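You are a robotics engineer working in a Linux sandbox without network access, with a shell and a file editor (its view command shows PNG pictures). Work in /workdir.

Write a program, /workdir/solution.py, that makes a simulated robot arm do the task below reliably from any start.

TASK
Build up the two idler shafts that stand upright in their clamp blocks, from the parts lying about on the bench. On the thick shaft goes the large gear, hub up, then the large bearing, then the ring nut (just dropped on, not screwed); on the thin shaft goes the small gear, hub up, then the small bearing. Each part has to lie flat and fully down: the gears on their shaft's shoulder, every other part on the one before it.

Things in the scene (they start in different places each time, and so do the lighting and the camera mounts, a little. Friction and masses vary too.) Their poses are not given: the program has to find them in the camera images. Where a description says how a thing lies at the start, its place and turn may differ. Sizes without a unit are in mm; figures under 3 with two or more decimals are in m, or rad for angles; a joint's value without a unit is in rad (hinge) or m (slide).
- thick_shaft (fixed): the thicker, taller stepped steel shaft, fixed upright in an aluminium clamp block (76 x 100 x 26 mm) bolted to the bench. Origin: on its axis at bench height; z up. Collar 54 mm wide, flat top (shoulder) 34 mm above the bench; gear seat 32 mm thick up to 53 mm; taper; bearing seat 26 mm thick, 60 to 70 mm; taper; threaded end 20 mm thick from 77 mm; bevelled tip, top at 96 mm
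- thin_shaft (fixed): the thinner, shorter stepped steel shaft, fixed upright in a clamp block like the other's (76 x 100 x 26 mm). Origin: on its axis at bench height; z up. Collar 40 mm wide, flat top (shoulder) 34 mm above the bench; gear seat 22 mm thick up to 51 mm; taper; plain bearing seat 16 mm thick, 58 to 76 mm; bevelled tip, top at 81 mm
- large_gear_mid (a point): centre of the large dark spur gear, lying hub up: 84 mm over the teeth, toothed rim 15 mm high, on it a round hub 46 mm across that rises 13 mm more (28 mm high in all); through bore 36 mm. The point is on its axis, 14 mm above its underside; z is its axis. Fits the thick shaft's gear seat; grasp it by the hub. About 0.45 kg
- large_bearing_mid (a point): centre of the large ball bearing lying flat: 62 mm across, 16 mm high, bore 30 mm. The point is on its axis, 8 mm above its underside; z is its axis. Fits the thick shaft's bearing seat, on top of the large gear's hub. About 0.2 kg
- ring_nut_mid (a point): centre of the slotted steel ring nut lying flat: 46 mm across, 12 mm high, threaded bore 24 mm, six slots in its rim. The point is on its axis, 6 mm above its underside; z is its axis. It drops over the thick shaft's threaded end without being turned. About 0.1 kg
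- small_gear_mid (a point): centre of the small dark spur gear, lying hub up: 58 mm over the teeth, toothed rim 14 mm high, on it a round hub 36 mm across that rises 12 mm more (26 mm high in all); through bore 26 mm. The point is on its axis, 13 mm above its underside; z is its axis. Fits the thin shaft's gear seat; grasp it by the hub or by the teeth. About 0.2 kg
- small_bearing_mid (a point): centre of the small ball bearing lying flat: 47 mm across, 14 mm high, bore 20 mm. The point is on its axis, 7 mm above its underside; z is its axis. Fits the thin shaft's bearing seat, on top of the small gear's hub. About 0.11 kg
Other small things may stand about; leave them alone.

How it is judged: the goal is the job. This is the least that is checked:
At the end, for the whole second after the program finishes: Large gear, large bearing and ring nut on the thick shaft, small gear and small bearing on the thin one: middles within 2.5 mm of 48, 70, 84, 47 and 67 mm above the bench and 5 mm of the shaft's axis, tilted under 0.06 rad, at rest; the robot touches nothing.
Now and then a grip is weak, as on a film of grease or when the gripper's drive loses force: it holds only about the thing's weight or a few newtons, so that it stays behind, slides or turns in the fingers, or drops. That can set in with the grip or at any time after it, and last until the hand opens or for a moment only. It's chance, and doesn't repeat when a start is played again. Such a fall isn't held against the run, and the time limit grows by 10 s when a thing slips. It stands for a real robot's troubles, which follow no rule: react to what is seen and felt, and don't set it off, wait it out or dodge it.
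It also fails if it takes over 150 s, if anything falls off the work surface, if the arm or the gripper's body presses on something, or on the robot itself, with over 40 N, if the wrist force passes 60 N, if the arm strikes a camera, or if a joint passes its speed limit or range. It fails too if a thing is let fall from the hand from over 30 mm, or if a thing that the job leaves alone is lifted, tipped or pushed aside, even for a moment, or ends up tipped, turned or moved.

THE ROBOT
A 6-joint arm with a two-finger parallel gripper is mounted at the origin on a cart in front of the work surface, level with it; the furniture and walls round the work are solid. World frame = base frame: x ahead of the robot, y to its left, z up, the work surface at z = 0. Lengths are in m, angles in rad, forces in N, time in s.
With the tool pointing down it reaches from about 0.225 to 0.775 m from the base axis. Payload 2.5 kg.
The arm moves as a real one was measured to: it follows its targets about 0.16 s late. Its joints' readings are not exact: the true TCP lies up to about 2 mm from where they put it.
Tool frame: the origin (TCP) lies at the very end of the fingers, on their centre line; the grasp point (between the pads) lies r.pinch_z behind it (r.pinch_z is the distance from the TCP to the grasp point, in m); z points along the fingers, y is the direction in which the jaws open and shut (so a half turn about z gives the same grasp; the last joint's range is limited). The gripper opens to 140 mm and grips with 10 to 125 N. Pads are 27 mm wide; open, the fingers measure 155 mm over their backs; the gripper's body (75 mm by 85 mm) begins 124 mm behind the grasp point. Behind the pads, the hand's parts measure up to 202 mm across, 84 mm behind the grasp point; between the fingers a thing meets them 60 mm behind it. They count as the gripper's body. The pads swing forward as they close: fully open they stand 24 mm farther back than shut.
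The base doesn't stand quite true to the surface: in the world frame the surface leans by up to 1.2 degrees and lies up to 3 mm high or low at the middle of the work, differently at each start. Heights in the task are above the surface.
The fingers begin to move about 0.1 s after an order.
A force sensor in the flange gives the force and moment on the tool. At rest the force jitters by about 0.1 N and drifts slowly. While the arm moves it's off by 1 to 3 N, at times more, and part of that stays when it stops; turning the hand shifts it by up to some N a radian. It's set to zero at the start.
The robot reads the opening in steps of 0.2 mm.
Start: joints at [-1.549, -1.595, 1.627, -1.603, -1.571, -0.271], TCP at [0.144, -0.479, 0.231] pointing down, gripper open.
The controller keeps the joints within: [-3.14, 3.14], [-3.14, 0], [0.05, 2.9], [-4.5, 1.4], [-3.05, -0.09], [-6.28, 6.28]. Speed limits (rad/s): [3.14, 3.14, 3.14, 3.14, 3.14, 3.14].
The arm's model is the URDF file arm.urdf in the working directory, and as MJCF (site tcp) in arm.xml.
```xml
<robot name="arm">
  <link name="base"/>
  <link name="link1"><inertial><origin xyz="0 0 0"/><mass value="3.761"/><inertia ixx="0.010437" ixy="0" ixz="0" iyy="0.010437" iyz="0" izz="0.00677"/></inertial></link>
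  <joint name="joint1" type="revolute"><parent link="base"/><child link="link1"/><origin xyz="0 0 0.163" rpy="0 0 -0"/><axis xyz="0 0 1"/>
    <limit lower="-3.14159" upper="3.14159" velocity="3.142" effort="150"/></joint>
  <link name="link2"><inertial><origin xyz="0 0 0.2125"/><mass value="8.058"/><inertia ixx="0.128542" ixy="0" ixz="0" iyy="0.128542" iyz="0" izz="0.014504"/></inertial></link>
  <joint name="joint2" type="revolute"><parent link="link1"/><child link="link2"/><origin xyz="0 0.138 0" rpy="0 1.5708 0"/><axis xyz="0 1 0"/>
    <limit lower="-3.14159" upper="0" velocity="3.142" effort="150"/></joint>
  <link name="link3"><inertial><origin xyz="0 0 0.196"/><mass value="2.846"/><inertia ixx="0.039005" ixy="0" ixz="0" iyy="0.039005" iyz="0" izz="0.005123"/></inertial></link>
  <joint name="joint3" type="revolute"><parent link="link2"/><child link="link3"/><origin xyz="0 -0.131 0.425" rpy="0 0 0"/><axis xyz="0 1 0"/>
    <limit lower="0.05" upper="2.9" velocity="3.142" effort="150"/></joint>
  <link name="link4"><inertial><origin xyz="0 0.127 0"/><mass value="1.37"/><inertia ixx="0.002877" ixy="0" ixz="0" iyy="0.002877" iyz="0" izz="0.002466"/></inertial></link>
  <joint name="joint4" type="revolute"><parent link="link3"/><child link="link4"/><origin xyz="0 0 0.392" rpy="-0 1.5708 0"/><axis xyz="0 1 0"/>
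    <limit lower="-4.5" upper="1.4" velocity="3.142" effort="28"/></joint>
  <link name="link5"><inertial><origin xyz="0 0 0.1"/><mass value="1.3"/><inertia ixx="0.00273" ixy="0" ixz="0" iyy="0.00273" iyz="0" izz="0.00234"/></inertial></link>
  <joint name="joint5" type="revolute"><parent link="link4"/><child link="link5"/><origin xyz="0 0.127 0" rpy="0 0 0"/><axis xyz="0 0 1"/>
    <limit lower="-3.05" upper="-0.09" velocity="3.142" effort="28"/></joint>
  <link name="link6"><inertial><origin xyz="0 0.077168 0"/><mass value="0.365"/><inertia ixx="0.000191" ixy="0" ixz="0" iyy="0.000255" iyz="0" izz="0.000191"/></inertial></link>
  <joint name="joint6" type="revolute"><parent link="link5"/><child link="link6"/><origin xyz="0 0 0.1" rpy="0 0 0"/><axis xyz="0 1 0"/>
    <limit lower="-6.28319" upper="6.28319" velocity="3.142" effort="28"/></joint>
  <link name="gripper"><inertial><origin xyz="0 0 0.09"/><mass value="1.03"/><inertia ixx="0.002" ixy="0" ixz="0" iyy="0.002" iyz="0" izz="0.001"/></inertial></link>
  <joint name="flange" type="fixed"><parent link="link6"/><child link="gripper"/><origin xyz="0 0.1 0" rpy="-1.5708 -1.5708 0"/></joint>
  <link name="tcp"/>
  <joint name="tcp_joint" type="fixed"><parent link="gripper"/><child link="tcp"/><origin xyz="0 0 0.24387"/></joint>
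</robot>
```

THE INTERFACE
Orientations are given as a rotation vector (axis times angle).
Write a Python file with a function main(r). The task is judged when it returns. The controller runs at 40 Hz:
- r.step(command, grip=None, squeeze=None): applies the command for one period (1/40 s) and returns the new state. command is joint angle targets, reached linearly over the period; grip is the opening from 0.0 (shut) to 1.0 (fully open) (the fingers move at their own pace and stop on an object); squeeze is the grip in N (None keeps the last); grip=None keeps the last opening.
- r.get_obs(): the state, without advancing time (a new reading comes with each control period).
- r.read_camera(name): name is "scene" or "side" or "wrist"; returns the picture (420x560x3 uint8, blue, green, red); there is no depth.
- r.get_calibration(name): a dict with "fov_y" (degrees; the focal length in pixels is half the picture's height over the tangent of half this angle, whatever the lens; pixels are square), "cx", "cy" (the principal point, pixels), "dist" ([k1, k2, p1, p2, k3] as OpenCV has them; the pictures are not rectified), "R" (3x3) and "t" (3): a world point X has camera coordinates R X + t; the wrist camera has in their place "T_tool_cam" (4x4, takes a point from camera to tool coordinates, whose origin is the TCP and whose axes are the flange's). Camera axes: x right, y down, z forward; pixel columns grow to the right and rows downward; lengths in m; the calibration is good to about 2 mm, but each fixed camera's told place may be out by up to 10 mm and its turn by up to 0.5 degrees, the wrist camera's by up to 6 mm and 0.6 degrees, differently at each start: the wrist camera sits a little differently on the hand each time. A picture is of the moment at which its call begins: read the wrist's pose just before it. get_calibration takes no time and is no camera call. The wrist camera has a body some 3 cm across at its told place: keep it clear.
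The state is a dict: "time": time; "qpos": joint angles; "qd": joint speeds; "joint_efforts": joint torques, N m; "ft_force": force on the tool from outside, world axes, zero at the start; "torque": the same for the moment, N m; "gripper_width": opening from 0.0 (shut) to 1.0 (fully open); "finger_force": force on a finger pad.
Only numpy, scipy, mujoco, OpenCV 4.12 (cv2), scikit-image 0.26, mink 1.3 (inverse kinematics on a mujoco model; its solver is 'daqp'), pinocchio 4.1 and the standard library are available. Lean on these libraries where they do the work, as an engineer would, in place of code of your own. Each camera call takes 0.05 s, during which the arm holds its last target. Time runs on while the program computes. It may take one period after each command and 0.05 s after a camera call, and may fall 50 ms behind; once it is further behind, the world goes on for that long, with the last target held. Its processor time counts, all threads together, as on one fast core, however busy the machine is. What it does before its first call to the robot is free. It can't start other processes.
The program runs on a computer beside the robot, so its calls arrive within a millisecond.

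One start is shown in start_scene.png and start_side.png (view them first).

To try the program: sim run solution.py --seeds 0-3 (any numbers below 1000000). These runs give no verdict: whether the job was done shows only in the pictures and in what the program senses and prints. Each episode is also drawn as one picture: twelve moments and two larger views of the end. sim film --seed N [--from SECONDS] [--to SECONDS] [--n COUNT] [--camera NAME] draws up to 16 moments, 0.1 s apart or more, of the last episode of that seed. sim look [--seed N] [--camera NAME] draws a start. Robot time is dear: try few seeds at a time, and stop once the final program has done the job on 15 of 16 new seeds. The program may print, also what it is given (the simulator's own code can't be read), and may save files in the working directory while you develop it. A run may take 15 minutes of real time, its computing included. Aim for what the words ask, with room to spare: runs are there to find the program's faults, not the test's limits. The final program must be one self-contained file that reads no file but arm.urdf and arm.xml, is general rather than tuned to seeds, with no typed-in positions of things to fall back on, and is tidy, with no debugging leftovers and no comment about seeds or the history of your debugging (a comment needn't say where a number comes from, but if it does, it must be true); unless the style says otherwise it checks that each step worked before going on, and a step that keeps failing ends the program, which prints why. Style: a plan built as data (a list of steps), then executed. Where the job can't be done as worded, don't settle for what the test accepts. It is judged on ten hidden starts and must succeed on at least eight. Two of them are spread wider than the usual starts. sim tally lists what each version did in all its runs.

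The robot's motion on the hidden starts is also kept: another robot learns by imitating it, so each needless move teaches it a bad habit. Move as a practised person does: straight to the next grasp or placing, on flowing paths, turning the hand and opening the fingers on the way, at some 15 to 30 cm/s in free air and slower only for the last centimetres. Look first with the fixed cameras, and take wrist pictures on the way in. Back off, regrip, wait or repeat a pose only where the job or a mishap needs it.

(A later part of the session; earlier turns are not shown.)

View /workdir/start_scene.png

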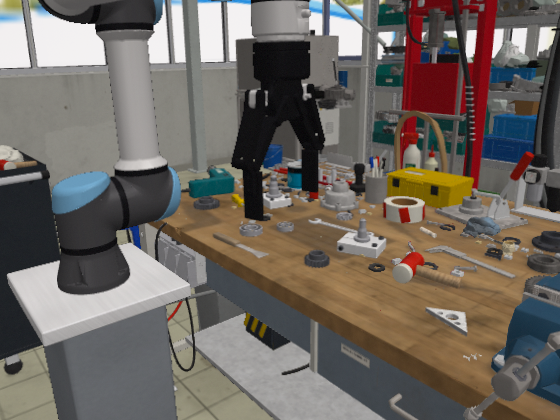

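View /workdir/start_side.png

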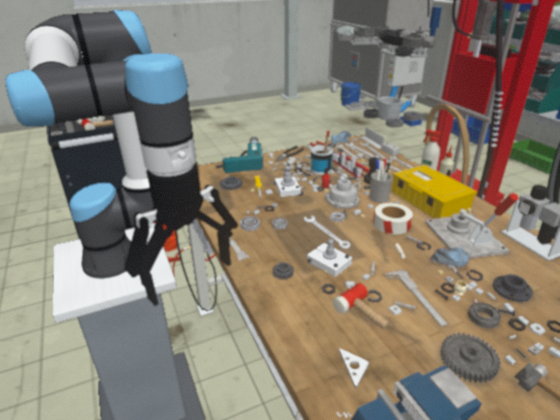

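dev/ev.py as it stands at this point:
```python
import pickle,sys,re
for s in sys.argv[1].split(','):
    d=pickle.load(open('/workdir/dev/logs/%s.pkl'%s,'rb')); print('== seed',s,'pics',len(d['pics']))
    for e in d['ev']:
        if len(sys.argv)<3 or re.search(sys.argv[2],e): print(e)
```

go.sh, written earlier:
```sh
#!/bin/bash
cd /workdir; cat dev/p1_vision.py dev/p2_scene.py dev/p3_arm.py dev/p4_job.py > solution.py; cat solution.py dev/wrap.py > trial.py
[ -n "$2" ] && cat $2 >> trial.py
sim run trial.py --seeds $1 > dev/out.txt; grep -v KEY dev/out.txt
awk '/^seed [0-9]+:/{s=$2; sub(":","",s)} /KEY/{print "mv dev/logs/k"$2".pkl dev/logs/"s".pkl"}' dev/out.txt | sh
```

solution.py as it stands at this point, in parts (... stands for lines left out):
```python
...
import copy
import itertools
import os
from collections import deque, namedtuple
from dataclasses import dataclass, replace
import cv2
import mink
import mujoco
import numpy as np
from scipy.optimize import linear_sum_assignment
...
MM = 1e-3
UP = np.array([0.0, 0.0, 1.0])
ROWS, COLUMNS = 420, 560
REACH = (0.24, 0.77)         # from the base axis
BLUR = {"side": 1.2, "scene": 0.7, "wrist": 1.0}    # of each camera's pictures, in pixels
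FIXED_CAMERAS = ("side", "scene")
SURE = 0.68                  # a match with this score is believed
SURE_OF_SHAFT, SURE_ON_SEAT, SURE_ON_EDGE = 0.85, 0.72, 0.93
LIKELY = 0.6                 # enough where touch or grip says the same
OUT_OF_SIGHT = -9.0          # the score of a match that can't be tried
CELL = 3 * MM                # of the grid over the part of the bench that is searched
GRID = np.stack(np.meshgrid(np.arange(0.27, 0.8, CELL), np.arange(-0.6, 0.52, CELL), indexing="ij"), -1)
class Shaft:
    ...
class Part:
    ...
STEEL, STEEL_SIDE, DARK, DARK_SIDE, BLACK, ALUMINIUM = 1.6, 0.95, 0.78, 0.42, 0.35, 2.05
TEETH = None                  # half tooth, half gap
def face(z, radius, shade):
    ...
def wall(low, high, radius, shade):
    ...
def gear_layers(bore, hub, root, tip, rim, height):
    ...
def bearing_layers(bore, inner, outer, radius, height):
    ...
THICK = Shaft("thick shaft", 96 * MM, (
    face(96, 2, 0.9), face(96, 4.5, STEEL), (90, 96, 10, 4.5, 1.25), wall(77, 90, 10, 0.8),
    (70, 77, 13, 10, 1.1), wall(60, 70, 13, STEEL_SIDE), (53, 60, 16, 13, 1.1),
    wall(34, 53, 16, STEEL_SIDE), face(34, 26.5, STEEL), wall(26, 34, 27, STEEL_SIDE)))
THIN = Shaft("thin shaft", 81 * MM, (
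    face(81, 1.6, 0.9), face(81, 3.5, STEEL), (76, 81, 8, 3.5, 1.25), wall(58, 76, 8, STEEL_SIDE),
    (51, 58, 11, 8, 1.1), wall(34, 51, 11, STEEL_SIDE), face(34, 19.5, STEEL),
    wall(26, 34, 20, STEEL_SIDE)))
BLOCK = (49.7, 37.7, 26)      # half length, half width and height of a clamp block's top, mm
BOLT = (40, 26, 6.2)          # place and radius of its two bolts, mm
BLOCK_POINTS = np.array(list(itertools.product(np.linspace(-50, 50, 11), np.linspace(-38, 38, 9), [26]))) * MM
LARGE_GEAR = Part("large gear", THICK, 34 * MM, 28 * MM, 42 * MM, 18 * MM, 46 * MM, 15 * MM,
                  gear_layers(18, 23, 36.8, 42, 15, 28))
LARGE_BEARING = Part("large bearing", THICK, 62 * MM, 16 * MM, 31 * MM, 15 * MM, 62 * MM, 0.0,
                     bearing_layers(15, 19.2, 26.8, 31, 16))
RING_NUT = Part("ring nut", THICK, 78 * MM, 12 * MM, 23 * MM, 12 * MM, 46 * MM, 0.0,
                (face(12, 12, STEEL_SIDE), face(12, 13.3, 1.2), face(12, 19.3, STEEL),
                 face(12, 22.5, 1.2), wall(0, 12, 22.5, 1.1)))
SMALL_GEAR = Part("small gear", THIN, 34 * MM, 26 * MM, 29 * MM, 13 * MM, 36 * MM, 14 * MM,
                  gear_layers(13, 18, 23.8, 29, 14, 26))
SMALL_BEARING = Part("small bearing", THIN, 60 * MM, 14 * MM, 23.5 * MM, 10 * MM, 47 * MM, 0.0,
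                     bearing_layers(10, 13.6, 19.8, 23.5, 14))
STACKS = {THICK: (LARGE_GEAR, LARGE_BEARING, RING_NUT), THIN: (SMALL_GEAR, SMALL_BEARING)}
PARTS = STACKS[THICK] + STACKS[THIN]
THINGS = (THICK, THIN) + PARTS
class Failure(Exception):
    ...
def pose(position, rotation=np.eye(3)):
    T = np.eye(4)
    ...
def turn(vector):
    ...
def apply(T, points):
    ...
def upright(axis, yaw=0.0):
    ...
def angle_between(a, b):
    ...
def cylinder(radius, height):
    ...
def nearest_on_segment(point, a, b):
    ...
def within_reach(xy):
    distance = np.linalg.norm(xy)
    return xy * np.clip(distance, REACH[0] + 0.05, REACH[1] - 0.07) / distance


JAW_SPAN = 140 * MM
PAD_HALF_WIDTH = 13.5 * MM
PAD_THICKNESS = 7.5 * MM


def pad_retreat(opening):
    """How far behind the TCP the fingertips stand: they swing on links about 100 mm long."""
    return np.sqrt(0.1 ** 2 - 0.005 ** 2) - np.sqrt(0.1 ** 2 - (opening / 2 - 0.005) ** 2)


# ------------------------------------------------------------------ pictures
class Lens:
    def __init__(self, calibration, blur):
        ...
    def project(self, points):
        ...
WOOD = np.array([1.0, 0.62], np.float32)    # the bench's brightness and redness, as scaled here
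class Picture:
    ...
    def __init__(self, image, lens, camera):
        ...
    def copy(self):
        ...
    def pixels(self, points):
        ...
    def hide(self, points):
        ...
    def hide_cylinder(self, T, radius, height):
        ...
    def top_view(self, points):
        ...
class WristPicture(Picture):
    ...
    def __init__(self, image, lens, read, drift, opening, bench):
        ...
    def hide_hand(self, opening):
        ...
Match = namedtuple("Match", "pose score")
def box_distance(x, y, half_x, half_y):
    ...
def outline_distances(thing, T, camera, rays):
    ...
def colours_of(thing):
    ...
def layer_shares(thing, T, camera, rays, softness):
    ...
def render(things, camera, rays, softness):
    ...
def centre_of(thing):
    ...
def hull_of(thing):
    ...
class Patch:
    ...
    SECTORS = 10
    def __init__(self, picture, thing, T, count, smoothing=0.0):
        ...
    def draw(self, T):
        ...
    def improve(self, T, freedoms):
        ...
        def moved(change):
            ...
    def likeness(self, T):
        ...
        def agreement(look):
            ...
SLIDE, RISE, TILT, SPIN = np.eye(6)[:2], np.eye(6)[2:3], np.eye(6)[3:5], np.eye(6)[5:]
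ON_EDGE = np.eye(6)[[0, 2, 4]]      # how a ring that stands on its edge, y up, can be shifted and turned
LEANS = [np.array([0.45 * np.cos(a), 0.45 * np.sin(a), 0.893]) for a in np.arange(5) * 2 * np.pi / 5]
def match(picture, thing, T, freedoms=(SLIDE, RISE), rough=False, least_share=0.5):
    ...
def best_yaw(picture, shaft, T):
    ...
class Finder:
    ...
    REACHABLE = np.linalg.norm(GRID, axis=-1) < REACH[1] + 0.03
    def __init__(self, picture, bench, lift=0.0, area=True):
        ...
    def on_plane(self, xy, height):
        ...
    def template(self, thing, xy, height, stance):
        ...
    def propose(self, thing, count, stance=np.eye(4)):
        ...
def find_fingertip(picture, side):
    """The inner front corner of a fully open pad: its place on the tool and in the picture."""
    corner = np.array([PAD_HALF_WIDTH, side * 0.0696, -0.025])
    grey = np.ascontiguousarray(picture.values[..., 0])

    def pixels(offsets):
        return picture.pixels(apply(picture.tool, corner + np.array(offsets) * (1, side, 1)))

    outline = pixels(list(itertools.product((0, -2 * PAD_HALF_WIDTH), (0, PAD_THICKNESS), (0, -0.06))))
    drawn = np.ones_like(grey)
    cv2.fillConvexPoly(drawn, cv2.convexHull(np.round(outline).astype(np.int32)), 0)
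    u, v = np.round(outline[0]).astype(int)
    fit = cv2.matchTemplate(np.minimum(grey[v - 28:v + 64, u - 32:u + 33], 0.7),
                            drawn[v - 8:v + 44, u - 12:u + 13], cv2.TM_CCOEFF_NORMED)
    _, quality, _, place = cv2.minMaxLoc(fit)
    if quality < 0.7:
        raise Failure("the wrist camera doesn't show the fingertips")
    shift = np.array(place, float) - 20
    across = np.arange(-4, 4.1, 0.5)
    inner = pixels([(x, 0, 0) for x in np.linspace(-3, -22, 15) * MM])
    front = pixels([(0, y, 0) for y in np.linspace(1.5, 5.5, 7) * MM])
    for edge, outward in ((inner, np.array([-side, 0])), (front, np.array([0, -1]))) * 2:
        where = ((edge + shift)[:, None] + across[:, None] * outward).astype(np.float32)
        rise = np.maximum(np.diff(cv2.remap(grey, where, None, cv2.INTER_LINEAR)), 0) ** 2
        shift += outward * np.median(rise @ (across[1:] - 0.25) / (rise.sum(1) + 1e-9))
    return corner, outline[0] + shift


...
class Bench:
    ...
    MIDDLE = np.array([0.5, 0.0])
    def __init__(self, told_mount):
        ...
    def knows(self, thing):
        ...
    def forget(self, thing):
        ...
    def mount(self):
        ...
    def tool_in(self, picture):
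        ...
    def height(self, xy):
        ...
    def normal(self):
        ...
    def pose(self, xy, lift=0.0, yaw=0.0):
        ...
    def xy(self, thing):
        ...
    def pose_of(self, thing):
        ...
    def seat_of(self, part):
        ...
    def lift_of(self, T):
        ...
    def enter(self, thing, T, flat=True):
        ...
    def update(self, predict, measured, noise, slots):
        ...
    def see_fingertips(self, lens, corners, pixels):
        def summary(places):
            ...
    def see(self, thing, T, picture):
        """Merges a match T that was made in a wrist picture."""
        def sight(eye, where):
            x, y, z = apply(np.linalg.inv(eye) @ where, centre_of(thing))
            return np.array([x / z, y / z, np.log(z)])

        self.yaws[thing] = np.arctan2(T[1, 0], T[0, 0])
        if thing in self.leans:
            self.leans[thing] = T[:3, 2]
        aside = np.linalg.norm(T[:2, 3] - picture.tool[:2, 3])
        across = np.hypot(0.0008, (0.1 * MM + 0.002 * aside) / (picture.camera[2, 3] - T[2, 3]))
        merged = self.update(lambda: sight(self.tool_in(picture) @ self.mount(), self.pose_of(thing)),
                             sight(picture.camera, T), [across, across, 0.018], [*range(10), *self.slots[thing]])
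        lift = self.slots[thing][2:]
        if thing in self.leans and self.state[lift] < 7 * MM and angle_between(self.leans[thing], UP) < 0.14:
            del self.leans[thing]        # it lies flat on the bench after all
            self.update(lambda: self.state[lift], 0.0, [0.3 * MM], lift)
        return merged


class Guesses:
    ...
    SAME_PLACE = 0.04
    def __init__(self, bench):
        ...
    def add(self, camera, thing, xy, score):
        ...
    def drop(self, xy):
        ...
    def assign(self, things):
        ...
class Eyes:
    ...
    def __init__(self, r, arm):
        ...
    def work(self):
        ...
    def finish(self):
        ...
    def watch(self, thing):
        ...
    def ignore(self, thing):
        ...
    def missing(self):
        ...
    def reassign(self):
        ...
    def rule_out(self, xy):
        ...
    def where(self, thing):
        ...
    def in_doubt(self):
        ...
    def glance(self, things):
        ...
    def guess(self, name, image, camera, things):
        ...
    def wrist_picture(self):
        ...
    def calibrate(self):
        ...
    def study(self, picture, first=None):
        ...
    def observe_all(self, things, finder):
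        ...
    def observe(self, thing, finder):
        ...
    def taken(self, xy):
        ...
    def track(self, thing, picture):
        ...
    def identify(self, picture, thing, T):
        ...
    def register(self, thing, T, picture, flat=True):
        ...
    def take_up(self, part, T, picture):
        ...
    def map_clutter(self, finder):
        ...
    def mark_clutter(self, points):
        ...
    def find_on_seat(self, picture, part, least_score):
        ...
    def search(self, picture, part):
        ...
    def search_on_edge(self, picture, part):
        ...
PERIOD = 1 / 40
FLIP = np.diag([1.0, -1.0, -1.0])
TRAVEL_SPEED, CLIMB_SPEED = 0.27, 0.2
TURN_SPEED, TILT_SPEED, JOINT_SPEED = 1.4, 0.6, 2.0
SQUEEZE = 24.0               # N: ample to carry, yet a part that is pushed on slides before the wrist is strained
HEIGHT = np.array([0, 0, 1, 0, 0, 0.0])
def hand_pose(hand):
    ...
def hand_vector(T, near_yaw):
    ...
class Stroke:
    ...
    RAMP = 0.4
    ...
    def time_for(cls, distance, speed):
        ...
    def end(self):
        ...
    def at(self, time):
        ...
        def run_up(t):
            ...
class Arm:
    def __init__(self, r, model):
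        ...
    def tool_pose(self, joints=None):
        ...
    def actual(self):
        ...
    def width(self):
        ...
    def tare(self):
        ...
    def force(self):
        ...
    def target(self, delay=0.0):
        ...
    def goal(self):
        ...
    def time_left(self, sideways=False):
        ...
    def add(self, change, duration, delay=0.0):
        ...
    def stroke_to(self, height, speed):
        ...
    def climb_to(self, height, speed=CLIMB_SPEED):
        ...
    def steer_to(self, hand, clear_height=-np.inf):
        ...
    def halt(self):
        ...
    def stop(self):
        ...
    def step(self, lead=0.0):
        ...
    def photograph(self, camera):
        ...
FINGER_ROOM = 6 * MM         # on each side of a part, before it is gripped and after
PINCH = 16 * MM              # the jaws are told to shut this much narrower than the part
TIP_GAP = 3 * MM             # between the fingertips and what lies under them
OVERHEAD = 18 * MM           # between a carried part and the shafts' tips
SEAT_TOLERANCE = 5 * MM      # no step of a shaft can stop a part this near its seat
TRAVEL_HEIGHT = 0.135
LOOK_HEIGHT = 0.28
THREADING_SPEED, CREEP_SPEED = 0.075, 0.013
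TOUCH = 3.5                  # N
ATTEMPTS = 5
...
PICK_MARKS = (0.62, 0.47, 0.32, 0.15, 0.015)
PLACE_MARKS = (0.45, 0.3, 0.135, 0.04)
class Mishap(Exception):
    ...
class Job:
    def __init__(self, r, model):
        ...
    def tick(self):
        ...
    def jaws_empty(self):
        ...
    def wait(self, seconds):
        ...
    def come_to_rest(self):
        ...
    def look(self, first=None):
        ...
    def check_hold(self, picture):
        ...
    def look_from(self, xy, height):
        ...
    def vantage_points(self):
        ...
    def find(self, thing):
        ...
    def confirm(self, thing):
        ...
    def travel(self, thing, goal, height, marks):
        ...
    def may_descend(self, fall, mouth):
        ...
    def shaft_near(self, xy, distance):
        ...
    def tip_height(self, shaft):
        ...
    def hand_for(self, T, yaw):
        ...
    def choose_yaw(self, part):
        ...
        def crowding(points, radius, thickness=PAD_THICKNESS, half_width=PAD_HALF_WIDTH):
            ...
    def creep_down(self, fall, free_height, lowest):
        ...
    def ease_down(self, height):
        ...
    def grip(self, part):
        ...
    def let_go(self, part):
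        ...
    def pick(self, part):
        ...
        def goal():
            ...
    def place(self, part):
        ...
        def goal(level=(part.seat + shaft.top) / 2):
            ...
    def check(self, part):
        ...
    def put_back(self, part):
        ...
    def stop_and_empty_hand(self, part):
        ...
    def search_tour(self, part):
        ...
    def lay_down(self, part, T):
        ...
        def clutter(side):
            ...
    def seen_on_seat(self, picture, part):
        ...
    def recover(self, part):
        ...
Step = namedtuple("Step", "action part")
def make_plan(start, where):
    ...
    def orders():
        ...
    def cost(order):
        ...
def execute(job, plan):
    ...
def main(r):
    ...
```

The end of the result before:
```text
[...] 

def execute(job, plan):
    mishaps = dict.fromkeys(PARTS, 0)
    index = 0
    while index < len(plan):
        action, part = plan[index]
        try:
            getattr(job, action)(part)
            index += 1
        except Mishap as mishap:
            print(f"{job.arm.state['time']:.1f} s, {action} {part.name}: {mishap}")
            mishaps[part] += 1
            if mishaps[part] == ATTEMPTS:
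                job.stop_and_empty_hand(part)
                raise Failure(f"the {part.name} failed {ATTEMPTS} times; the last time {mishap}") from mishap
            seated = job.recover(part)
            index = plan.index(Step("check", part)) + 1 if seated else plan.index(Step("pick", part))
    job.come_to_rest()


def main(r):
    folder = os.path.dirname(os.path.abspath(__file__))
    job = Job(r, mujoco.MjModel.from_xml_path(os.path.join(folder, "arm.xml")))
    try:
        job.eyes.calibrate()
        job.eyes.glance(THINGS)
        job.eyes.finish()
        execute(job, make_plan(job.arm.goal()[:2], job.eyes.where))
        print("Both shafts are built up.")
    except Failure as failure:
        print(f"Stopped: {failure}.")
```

```bash
cd /workdir && awk 'length>120{print FILENAME": "FNR": "$0}' dev/p[1-4]_*.py; cat dev/sub.py; cat dev/go.sh; cat dev/inj_stand.py; sim tally | tail -30
```

```text
dev/p1_vision.py: 144:     return np.array([(radius * np.cos(a), radius * np.sin(a), z) for a in np.arange(16) * np.pi / 8 for z in (0, height)])
dev/p1_vision.py: 408:             return weights @ (look * seen).sum(1) / np.sqrt((weights @ look ** 2).sum() * (weights @ seen ** 2).sum() + 1e-9)
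dev/p4_job.py: 330:         passes_thick = thick is None or np.linalg.norm(nearest_on_segment(thick, arm.goal()[:2], goal()[:2]) - thick) < 0.12
def sub(f,*pairs):
    f='/workdir/dev/'+f; s=open(f).read()
    for a,b in pairs:
        assert s.count(a)==1,(f,a,s.count(a)); s=s.replace(a,b)
    open(f,'w').write(s)
#!/bin/bash
cd /workdir; cat dev/p1_vision.py dev/p2_scene.py dev/p3_arm.py dev/p4_job.py > solution.py; cat solution.py dev/wrap.py > trial.py
[ -n "$2" ] && cat $2 >> trial.py
sim run trial.py --seeds $1 > dev/out.txt; grep -v KEY dev/out.txt
awk '/^seed [0-9]+:/{s=$2; sub(":","",s)} /KEY/{print "mv dev/logs/k"$2".pkl dev/logs/"s".pkl"}' dev/out.txt | sh

# fault injection: stands a ring on its edge, then lets the program recover
_ex=execute
def execute(job,plan):
    a,b=job.arm,job.bench
    for part in (SMALL_BEARING,RING_NUT):
        a.opening=part.grip+.012; job.find(part); job.look_from(job.eyes.where(part),.14); job.look(part); job.eyes.finish()
        p=b.pose_of(part)[:3,3]; s=np.sqrt(.5); h=np.r_[p+[.0095,0,.011],0,-s,0]
        a.steer_to(h); job.come_to_rest(); a.climb_to(h[2],.1); job.come_to_rest(); job.wait(.3)
        a.opening=part.grip-PINCH; job.wait(.4); hold=np.linalg.inv(a.tool_pose())@b.pose_of(part); a.climb_to(.08); job.come_to_rest()
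        h2=np.r_[0,0,0,0,s,0]; c=apply(hand_pose(h2)@hold,UP*part.height/2); h2[:3]=p+UP*(part.radius)-c
        a.steer_to(h2); job.come_to_rest(); job.creep_down(a.stroke_to(h2[2]+.005,.08),h2[2]+.02,h2[2]-.004); a.opening=part.grip+.012; job.wait(.5)
        a.climb_to(.14); job.come_to_rest(); a.steer_to(np.r_[h2[:4],0,0]); job.come_to_rest()
        job.recover(part); ev('RECOVERED',part.name,b.pose_of(part)[:3,3]*1e3,part in b.leans)
versions 1-1: 1 runs
version 2, dev/cap1.py: 4 runs, on seeds 0-3; peak wrist force 2 N, highest fall 0 mm, largest shift of a thing to be left alone 0 mm
version 3, dev/cap1.py: 8 runs, on seeds 0-7; peak wrist force 2 N, highest fall 0 mm, largest shift of a thing to be left alone 0 mm
version 4, dev/cap2.py: 1 runs, on seeds 0; peak wrist force 61 N, highest fall 0 mm, largest shift of a thing to be left alone 0 mm
version 5, dev/cap2.py: 1 runs, on seeds 0; peak wrist force 30 N, highest fall 0 mm, largest shift of a thing to be left alone 0 mm
version 6, trial.py: 1 runs, on seeds 0; peak wrist force 10 N, highest fall 0 mm, largest shift of a thing to be left alone 0 mm
version 7, trial.py: 4 runs, on seeds 0-3; peak wrist force 16 N, highest fall 2 mm, largest shift of a thing to be left alone 0 mm
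version 8, trial.py: 6 runs, on seeds 4-9; peak wrist force 18 N, highest fall 0 mm, largest shift of a thing to be left alone 0 mm
version 9, trial.py: 3 runs, on seeds 10-12; peak wrist force 25 N, highest fall 60 mm, largest shift of a thing to be left alone 19 mm
version 10, trial.py: 2 runs, on seeds 11-12; peak wrist force 23 N, highest fall 32 mm, largest shift of a thing to be left alone 4 mm
version 11, trial.py: 1 runs, on seeds 8; peak wrist force 13 N, highest fall 2 mm, largest shift of a thing to be left alone 0 mm
version 12, trial.py: 1 runs, on seeds 13; peak wrist force 19 N, highest fall 0 mm, largest shift of a thing to be left alone 0 mm
version 13, trial.py: 6 runs, on seeds 14-19; peak wrist force 18 N, highest fall 0 mm, largest shift of a thing to be left alone 0 mm
The program as it stands hasn't run.
```

```bash
cd /workdir && cat dev/inj_drop.py; ls -la pics | tail -40; python3 dev/ev.py 10,11,12 'GRIP|search|LOOKFROM|DROP|SEAT' | cut -c1-200; sim film --help
```

```bash
cd /workdir && cat > /tmp/e.py <<'EOF'
import sys; sys.path.insert(0,'/workdir/dev')
from sub import sub
sub('p1_vision.py',
("    return np.array([(radius * np.cos(a), radius * np.sin(a), z) for a in np.arange(16) * np.pi / 8 for z in (0, height)])",
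 "    angles = np.arange(16) * np.pi / 8\n    return np.array([(radius * np.cos(a), radius * np.sin(a), z) for a in angles for z in (0, height)])"),
("            return weights @ (look * seen).sum(1) / np.sqrt((weights @ look ** 2).sum() * (weights @ seen ** 2).sum() + 1e-9)",
 "            scale = np.sqrt((weights @ look ** 2).sum() * (weights @ seen ** 2).sum() + 1e-9)\n            return weights @ (look * seen).sum(1) / scale"),
("PAD_THICKNESS = 7.5 * MM\n","PAD_THICKNESS = 7.5 * MM\nOPEN_TIP = (69.6 * MM, -25 * MM)      # y and z, in the tool frame, of a fully open pad's inner front edge\n"),
("np.array([PAD_HALF_WIDTH, side * 0.0696, -0.025])","np.array([PAD_HALF_WIDTH, side * OPEN_TIP[0], OPEN_TIP[1]])"))
sub('p2_scene.py',("self.state[lift] < 7 * MM","self.state[lift[0]] < 7 * MM"))
sub('p4_job.py',
("        passes_thick = thick is None or np.linalg.norm(nearest_on_segment(thick, arm.goal()[:2], goal()[:2]) - thick) < 0.12\n",
 "        route = arm.goal()[:2], goal()[:2]\n        passes_thick = thick is None or np.linalg.norm(nearest_on_segment(thick, *route) - thick) < 0.12\n"))
EOF
python3 /tmp/e.py && cat dev/p1_vision.py dev/p2_scene.py dev/p3_arm.py dev/p4_job.py > solution.py && python3 -c "import solution"
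```

```text

# fault injection: the fingers let go for a moment while carrying
_step=Spy.step; INJ={'done':set(),'n':0}; RNG=np.random.default_rng()
INJ['left']={p:RNG.choice([0.006,0.02,0.04,0.065,0.1,0.15,-1]) for p in PARTS}
def step(s,q,g=None,sq=None):
    j=LOG['job']; p=j.held
    if p and p not in INJ['done'] and j.eyes.where(p.shaft) is not None:
        a=j.arm.actual(); d=np.linalg.norm(a[:2]-j.eyes.where(p.shaft)); L=INJ['left'][p]
        if (d<L and a[2]>.06) or (L<0 and d<.003 and a[2]-p.ledge<p.shaft.top+.004):
            INJ['done'].add(p); INJ['n']=3; INJ['w']=(p.grip+.004)/.14; ev('INJECT',p.name,float(L))
    if INJ['n']>0: INJ['n']-=1; g=INJ['w']
    return _step(s,q,g,sq)
Spy.step=step
-rw-r--r-- 1 agent agent  992754 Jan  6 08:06 film_26_4.png
-rw-r--r-- 1 agent agent 1027363 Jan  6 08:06 film_26_5.png
-rw-r--r-- 1 agent agent 1045647 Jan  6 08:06 film_26_6.png
-rw-r--r-- 1 agent agent 1046304 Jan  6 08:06 film_26_7.png
-rw-r--r-- 1 agent agent 1019662 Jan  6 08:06 film_26_8.png
-rw-r--r-- 1 agent agent  999557 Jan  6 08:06 film_26_9.png
-rw-r--r-- 1 agent agent 1000921 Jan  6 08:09 film_29_10.png
-rw-r--r-- 1 agent agent  979240 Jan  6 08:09 film_29_11.png
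-rw-r--r-- 1 agent agent 1003948 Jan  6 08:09 film_29_12.png
-rw-r--r-- 1 agent agent 1013888 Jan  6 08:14 film_31_11.png
-rw-r--r-- 1 agent agent 1014879 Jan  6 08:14 film_31_12.png
-rw-r--r-- 1 agent agent 1033016 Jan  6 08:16 film_32_8.png
-rw-r--r-- 1 agent agent  998207 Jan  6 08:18 film_33_13.png
-rw-r--r-- 1 agent agent  983688 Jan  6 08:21 film_39_14.png
-rw-r--r-- 1 agent agent 1030246 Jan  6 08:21 film_39_15.png
-rw-r--r-- 1 agent agent  971990 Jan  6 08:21 film_39_16.png
-rw-r--r-- 1 agent agent  982866 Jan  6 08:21 film_39_17.png
-rw-r--r-- 1 agent agent  965591 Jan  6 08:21 film_39_18.png
-rw-r--r-- 1 agent agent 1026651 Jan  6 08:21 film_39_19.png
-rw-r--r-- 1 agent agent  926004 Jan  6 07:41 film_5_0.png
-rw-r--r-- 1 agent agent  966620 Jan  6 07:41 film_5_1.png
-rw-r--r-- 1 agent agent  959396 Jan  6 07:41 film_5_2.png
-rw-r--r-- 1 agent agent  922808 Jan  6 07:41 film_5_3.png
-rw-r--r-- 1 agent agent  335504 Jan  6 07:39 look_1.png
-rw-r--r-- 1 agent agent  377910 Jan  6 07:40 look_10.png
-rw-r--r-- 1 agent agent  374633 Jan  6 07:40 look_11.png
-rw-r--r-- 1 agent agent  373831 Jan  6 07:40 look_12.png
-rw-r--r-- 1 agent agent  364559 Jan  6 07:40 look_13.png
-rw-r--r-- 1 agent agent  369412 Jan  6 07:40 look_14.png
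-rw-r--r-- 1 agent agent  382894 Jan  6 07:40 look_15.png
-rw-r--r-- 1 agent agent  298420 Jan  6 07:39 look_2.png
-rw-r--r-- 1 agent agent  378377 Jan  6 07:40 look_4.png
-rw-r--r-- 1 agent agent  378640 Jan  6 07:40 look_5.png
-rw-r--r-- 1 agent agent  379798 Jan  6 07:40 look_6.png
-rw-r--r-- 1 agent agent  376411 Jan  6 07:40 look_7.png
-rw-r--r-- 1 agent agent  383394 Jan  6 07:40 look_8.png
-rw-r--r-- 1 agent agent  380591 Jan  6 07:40 look_9.png
-rw-r--r-- 1 agent agent  589411 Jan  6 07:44 part_0_0.png
-rw-r--r-- 1 agent agent  650245 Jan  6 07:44 part_1_0.png
-rw-r--r-- 1 agent agent  920936 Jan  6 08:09 part_2_12.png
== seed 10 pics 50
  3.17 GRIP small gear [-0.12  0.   16.5 ] w 33.45 ff 23.89 yaw 0.0 F [-1.48  0.43  3.67]
  4.79 search small gear 0.0 [562.65 -81.73  24.24] [ 0.01 -0.01]
  6.21 LOOKFROM [ 0.6  -0.33] 0.28
  6.21 search small gear 0.95 [ 440.32 -273.55   13.13] [0.03 0.03]
  6.36 search small gear 0.95 [ 440.18 -273.49   12.95] [0.03 0.02]
  8.56 GRIP small gear [-0.1   0.   16.62] w 34.02 ff 23.18 yaw 0.0 F [-1.92  1.83  5.9 ]
 10.93 SEAT small gear True dz 5.95 F [ 2.82  0.89 14.56]
 14.81 GRIP small bearing [-0.17  0.    1.74] w 45.36 ff 23.23 yaw 0.0 F [-0.72  1.12  7.12]
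 17.01 SEAT small bearing True dz 10.17 F [ 1.03  1.23 10.05]
 22.48 GRIP large gear [-0.17  0.   16.69] w 44.79 ff 23.61 yaw 0.0 F [-1.21 -1.08  5.34]
 24.16 search large gear 0.0 [ 580.81 -150.4    10.9 ] [0.15 0.42]
 25.57 LOOKFROM [0.62 0.11] 0.28
 25.57 search large gear 0.91 [572.71 155.87  11.08] [-0.32  0.06]
 25.72 search large gear 0.92 [572.74 155.9   11.05] [-0.32  0.06]
 28.02 GRIP large gear [-0.28  0.   16.68] w 44.23 ff 23.31 yaw -0.1 F [-2.76  0.6   4.32]
 30.39 SEAT large gear True dz 2.75 F [-5.6  -0.28 15.09]
 32.82 GRIP large bearing [-0.19  0.   -0.05] w 58.4 ff 25.98 yaw 0.84 F [-0.11  0.66  4.36]
 37.32 GRIP ring nut [-0.19  0.    1.78] w 44.6 ff 23.8 yaw 0.0 F [-1.79  0.3   4.  ]
== seed 11 pics 50
  3.17 GRIP small gear [-0.14  0.   16.47] w 33.26 ff 23.99 yaw 0.0 F [-1.28  1.06  3.74]
  5.62 SEAT small gear True dz 4.01 F [-3.91  1.81 17.45]
  8.07 GRIP large gear [-0.28  0.   16.93] w 43.09 ff 23.82 yaw 0.0 F [ 0.19 -0.01  5.32]
 11.40 SEAT large gear True dz 0.67 F [-2.02 -0.06  5.61]
 13.93 GRIP small bearing [-0.27  0.    1.6 ] w 45.17 ff 23.36 yaw 0.0 F [-0.54  0.24  4.96]
 16.85 search small bearing 0.84 [ 5.9250e+02 -1.4273e+02  5.0000e-02] [0.   0.01]
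 17.37 search small bearing 0.83 [ 5.9248e+02 -1.4280e+02  5.0000e-02] [0.01 0.01]
 19.50 GRIP small bearing [-0.2   0.    1.69] w 45.55 ff 24.03 yaw -0.52 F [-0.4  -0.11  3.85]
 21.60 SEAT small bearing True dz -0.37 F [-1.36  0.27  7.69]
 25.50 GRIP large bearing [-0.05  0.    0.1 ] w 59.54 ff 23.88 yaw -0.94 F [-0.62 -1.24  6.63]
 27.80 search large bearing 0.97 [481.65 191.56  -6.79] [0.01 0.  ]
 27.95 search large bearing 0.97 [481.6  191.64  -6.93] [0.01 0.  ]
 29.82 GRIP large bearing [-0.3   0.    0.08] w 60.48 ff 23.81 yaw 0.0 F [-0.85  0.39  6.07]
 32.05 SEAT large bearing True dz -0.2 F [-1.37  0.05  8.16]
 34.58 GRIP ring nut [-0.4   0.    1.78] w 43.66 ff 23.85 yaw -0.31 F [-0.17  1.14  4.27]
 36.67 search ring nut 0.8 [481.2   -7.18  -3.6 ] [0.   0.14]
 37.31 search ring nut 0.79 [479.5   -8.28  -7.8 ] [0.02 0.13]
 39.92 GRIP ring nut [-0.06  0.    1.7 ] w 44.79 ff 24.26 yaw 1.05 F [-2.08  1.05  4.66]
 42.10 SEAT ring nut True dz -0.33 F [-0.35 -0.11  4.14]
== seed 12 pics 40
  3.32 GRIP large gear [-0.21  0.   16.97] w 43.28 ff 23.56 yaw 0.0 F [-1.63  1.35  7.84]
  5.87 SEAT large gear True dz 1.69 F [-2.4   1.4  12.67]
  9.34 GRIP small gear [-0.15  0.   16.4 ] w 34.02 ff 23.46 yaw 0.0 F [-0.74  0.47  5.53]
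 12.57 SEAT small gear True dz 0.85 F [-1.86 -0.28  7.55]
 14.94 GRIP small bearing [-0.19  0.    1.74] w 45.93 ff 23.86 yaw 0.0 F [-1.24  0.15  4.55]
 17.02 search small bearing 0.18 [767.69  82.96  64.26] [-0.    0.01]
 17.02 searchedge small bearing 0.25 [679.71   7.6   22.16] [-0.67 -0.75  0.  ]
 18.73 LOOKFROM [0.67 0.26] 0.28
 18.73 search small bearing 0.85 [632.72 171.04   7.14] [-0.02  0.01]
 18.88 search small bearing 0.85 [632.69 170.73   6.62] [-0.03  0.02]
 21.49 GRIP small bearing [-0.25  0.    1.76] w 43.66 ff 24.51 yaw 0.63 F [-0.14  0.11  2.13]
 23.24 SEAT small bearing True dz 5.13 F [-4.25 -0.09 17.86]
 27.02 GRIP large bearing [-0.33  0.    0.1 ] w 61.99 ff 23.45 yaw 0.0 F [-1.66  0.01  7.63]
 32.79 GRIP ring nut [-0.21  0.    1.64] w 43.85 ff 23.45 yaw -0.84 F [-1.5  -0.47  5.51]
usage: sim film [-h] [--seed SEED] [--from START] [--to STOP] [--n N]
                [--camera CAMERA]

options:
  -h, --help       show this help message and exit
  --seed SEED
  --from START
  --to STOP
  --n N
  --camera CAMERA
```

```text
Traceback (most recent call last):
  File "/tmp/e.py", line 3, in <module>
    sub('p1_vision.py',
    ~~~^^^^^^^^^^^^^^^^
  File "/workdir/dev/sub.py", line 4, in sub
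    assert s.count(a)==1,(f,a,s.count(a)); s=s.replace(a,b)
           ^^^^^^^^^^^^^
AssertionError: ('/workdir/dev/p1_vision.py', 'np.array([PAD_HALF_WIDTH, side * 0.0696, -0.025])', 0)
```

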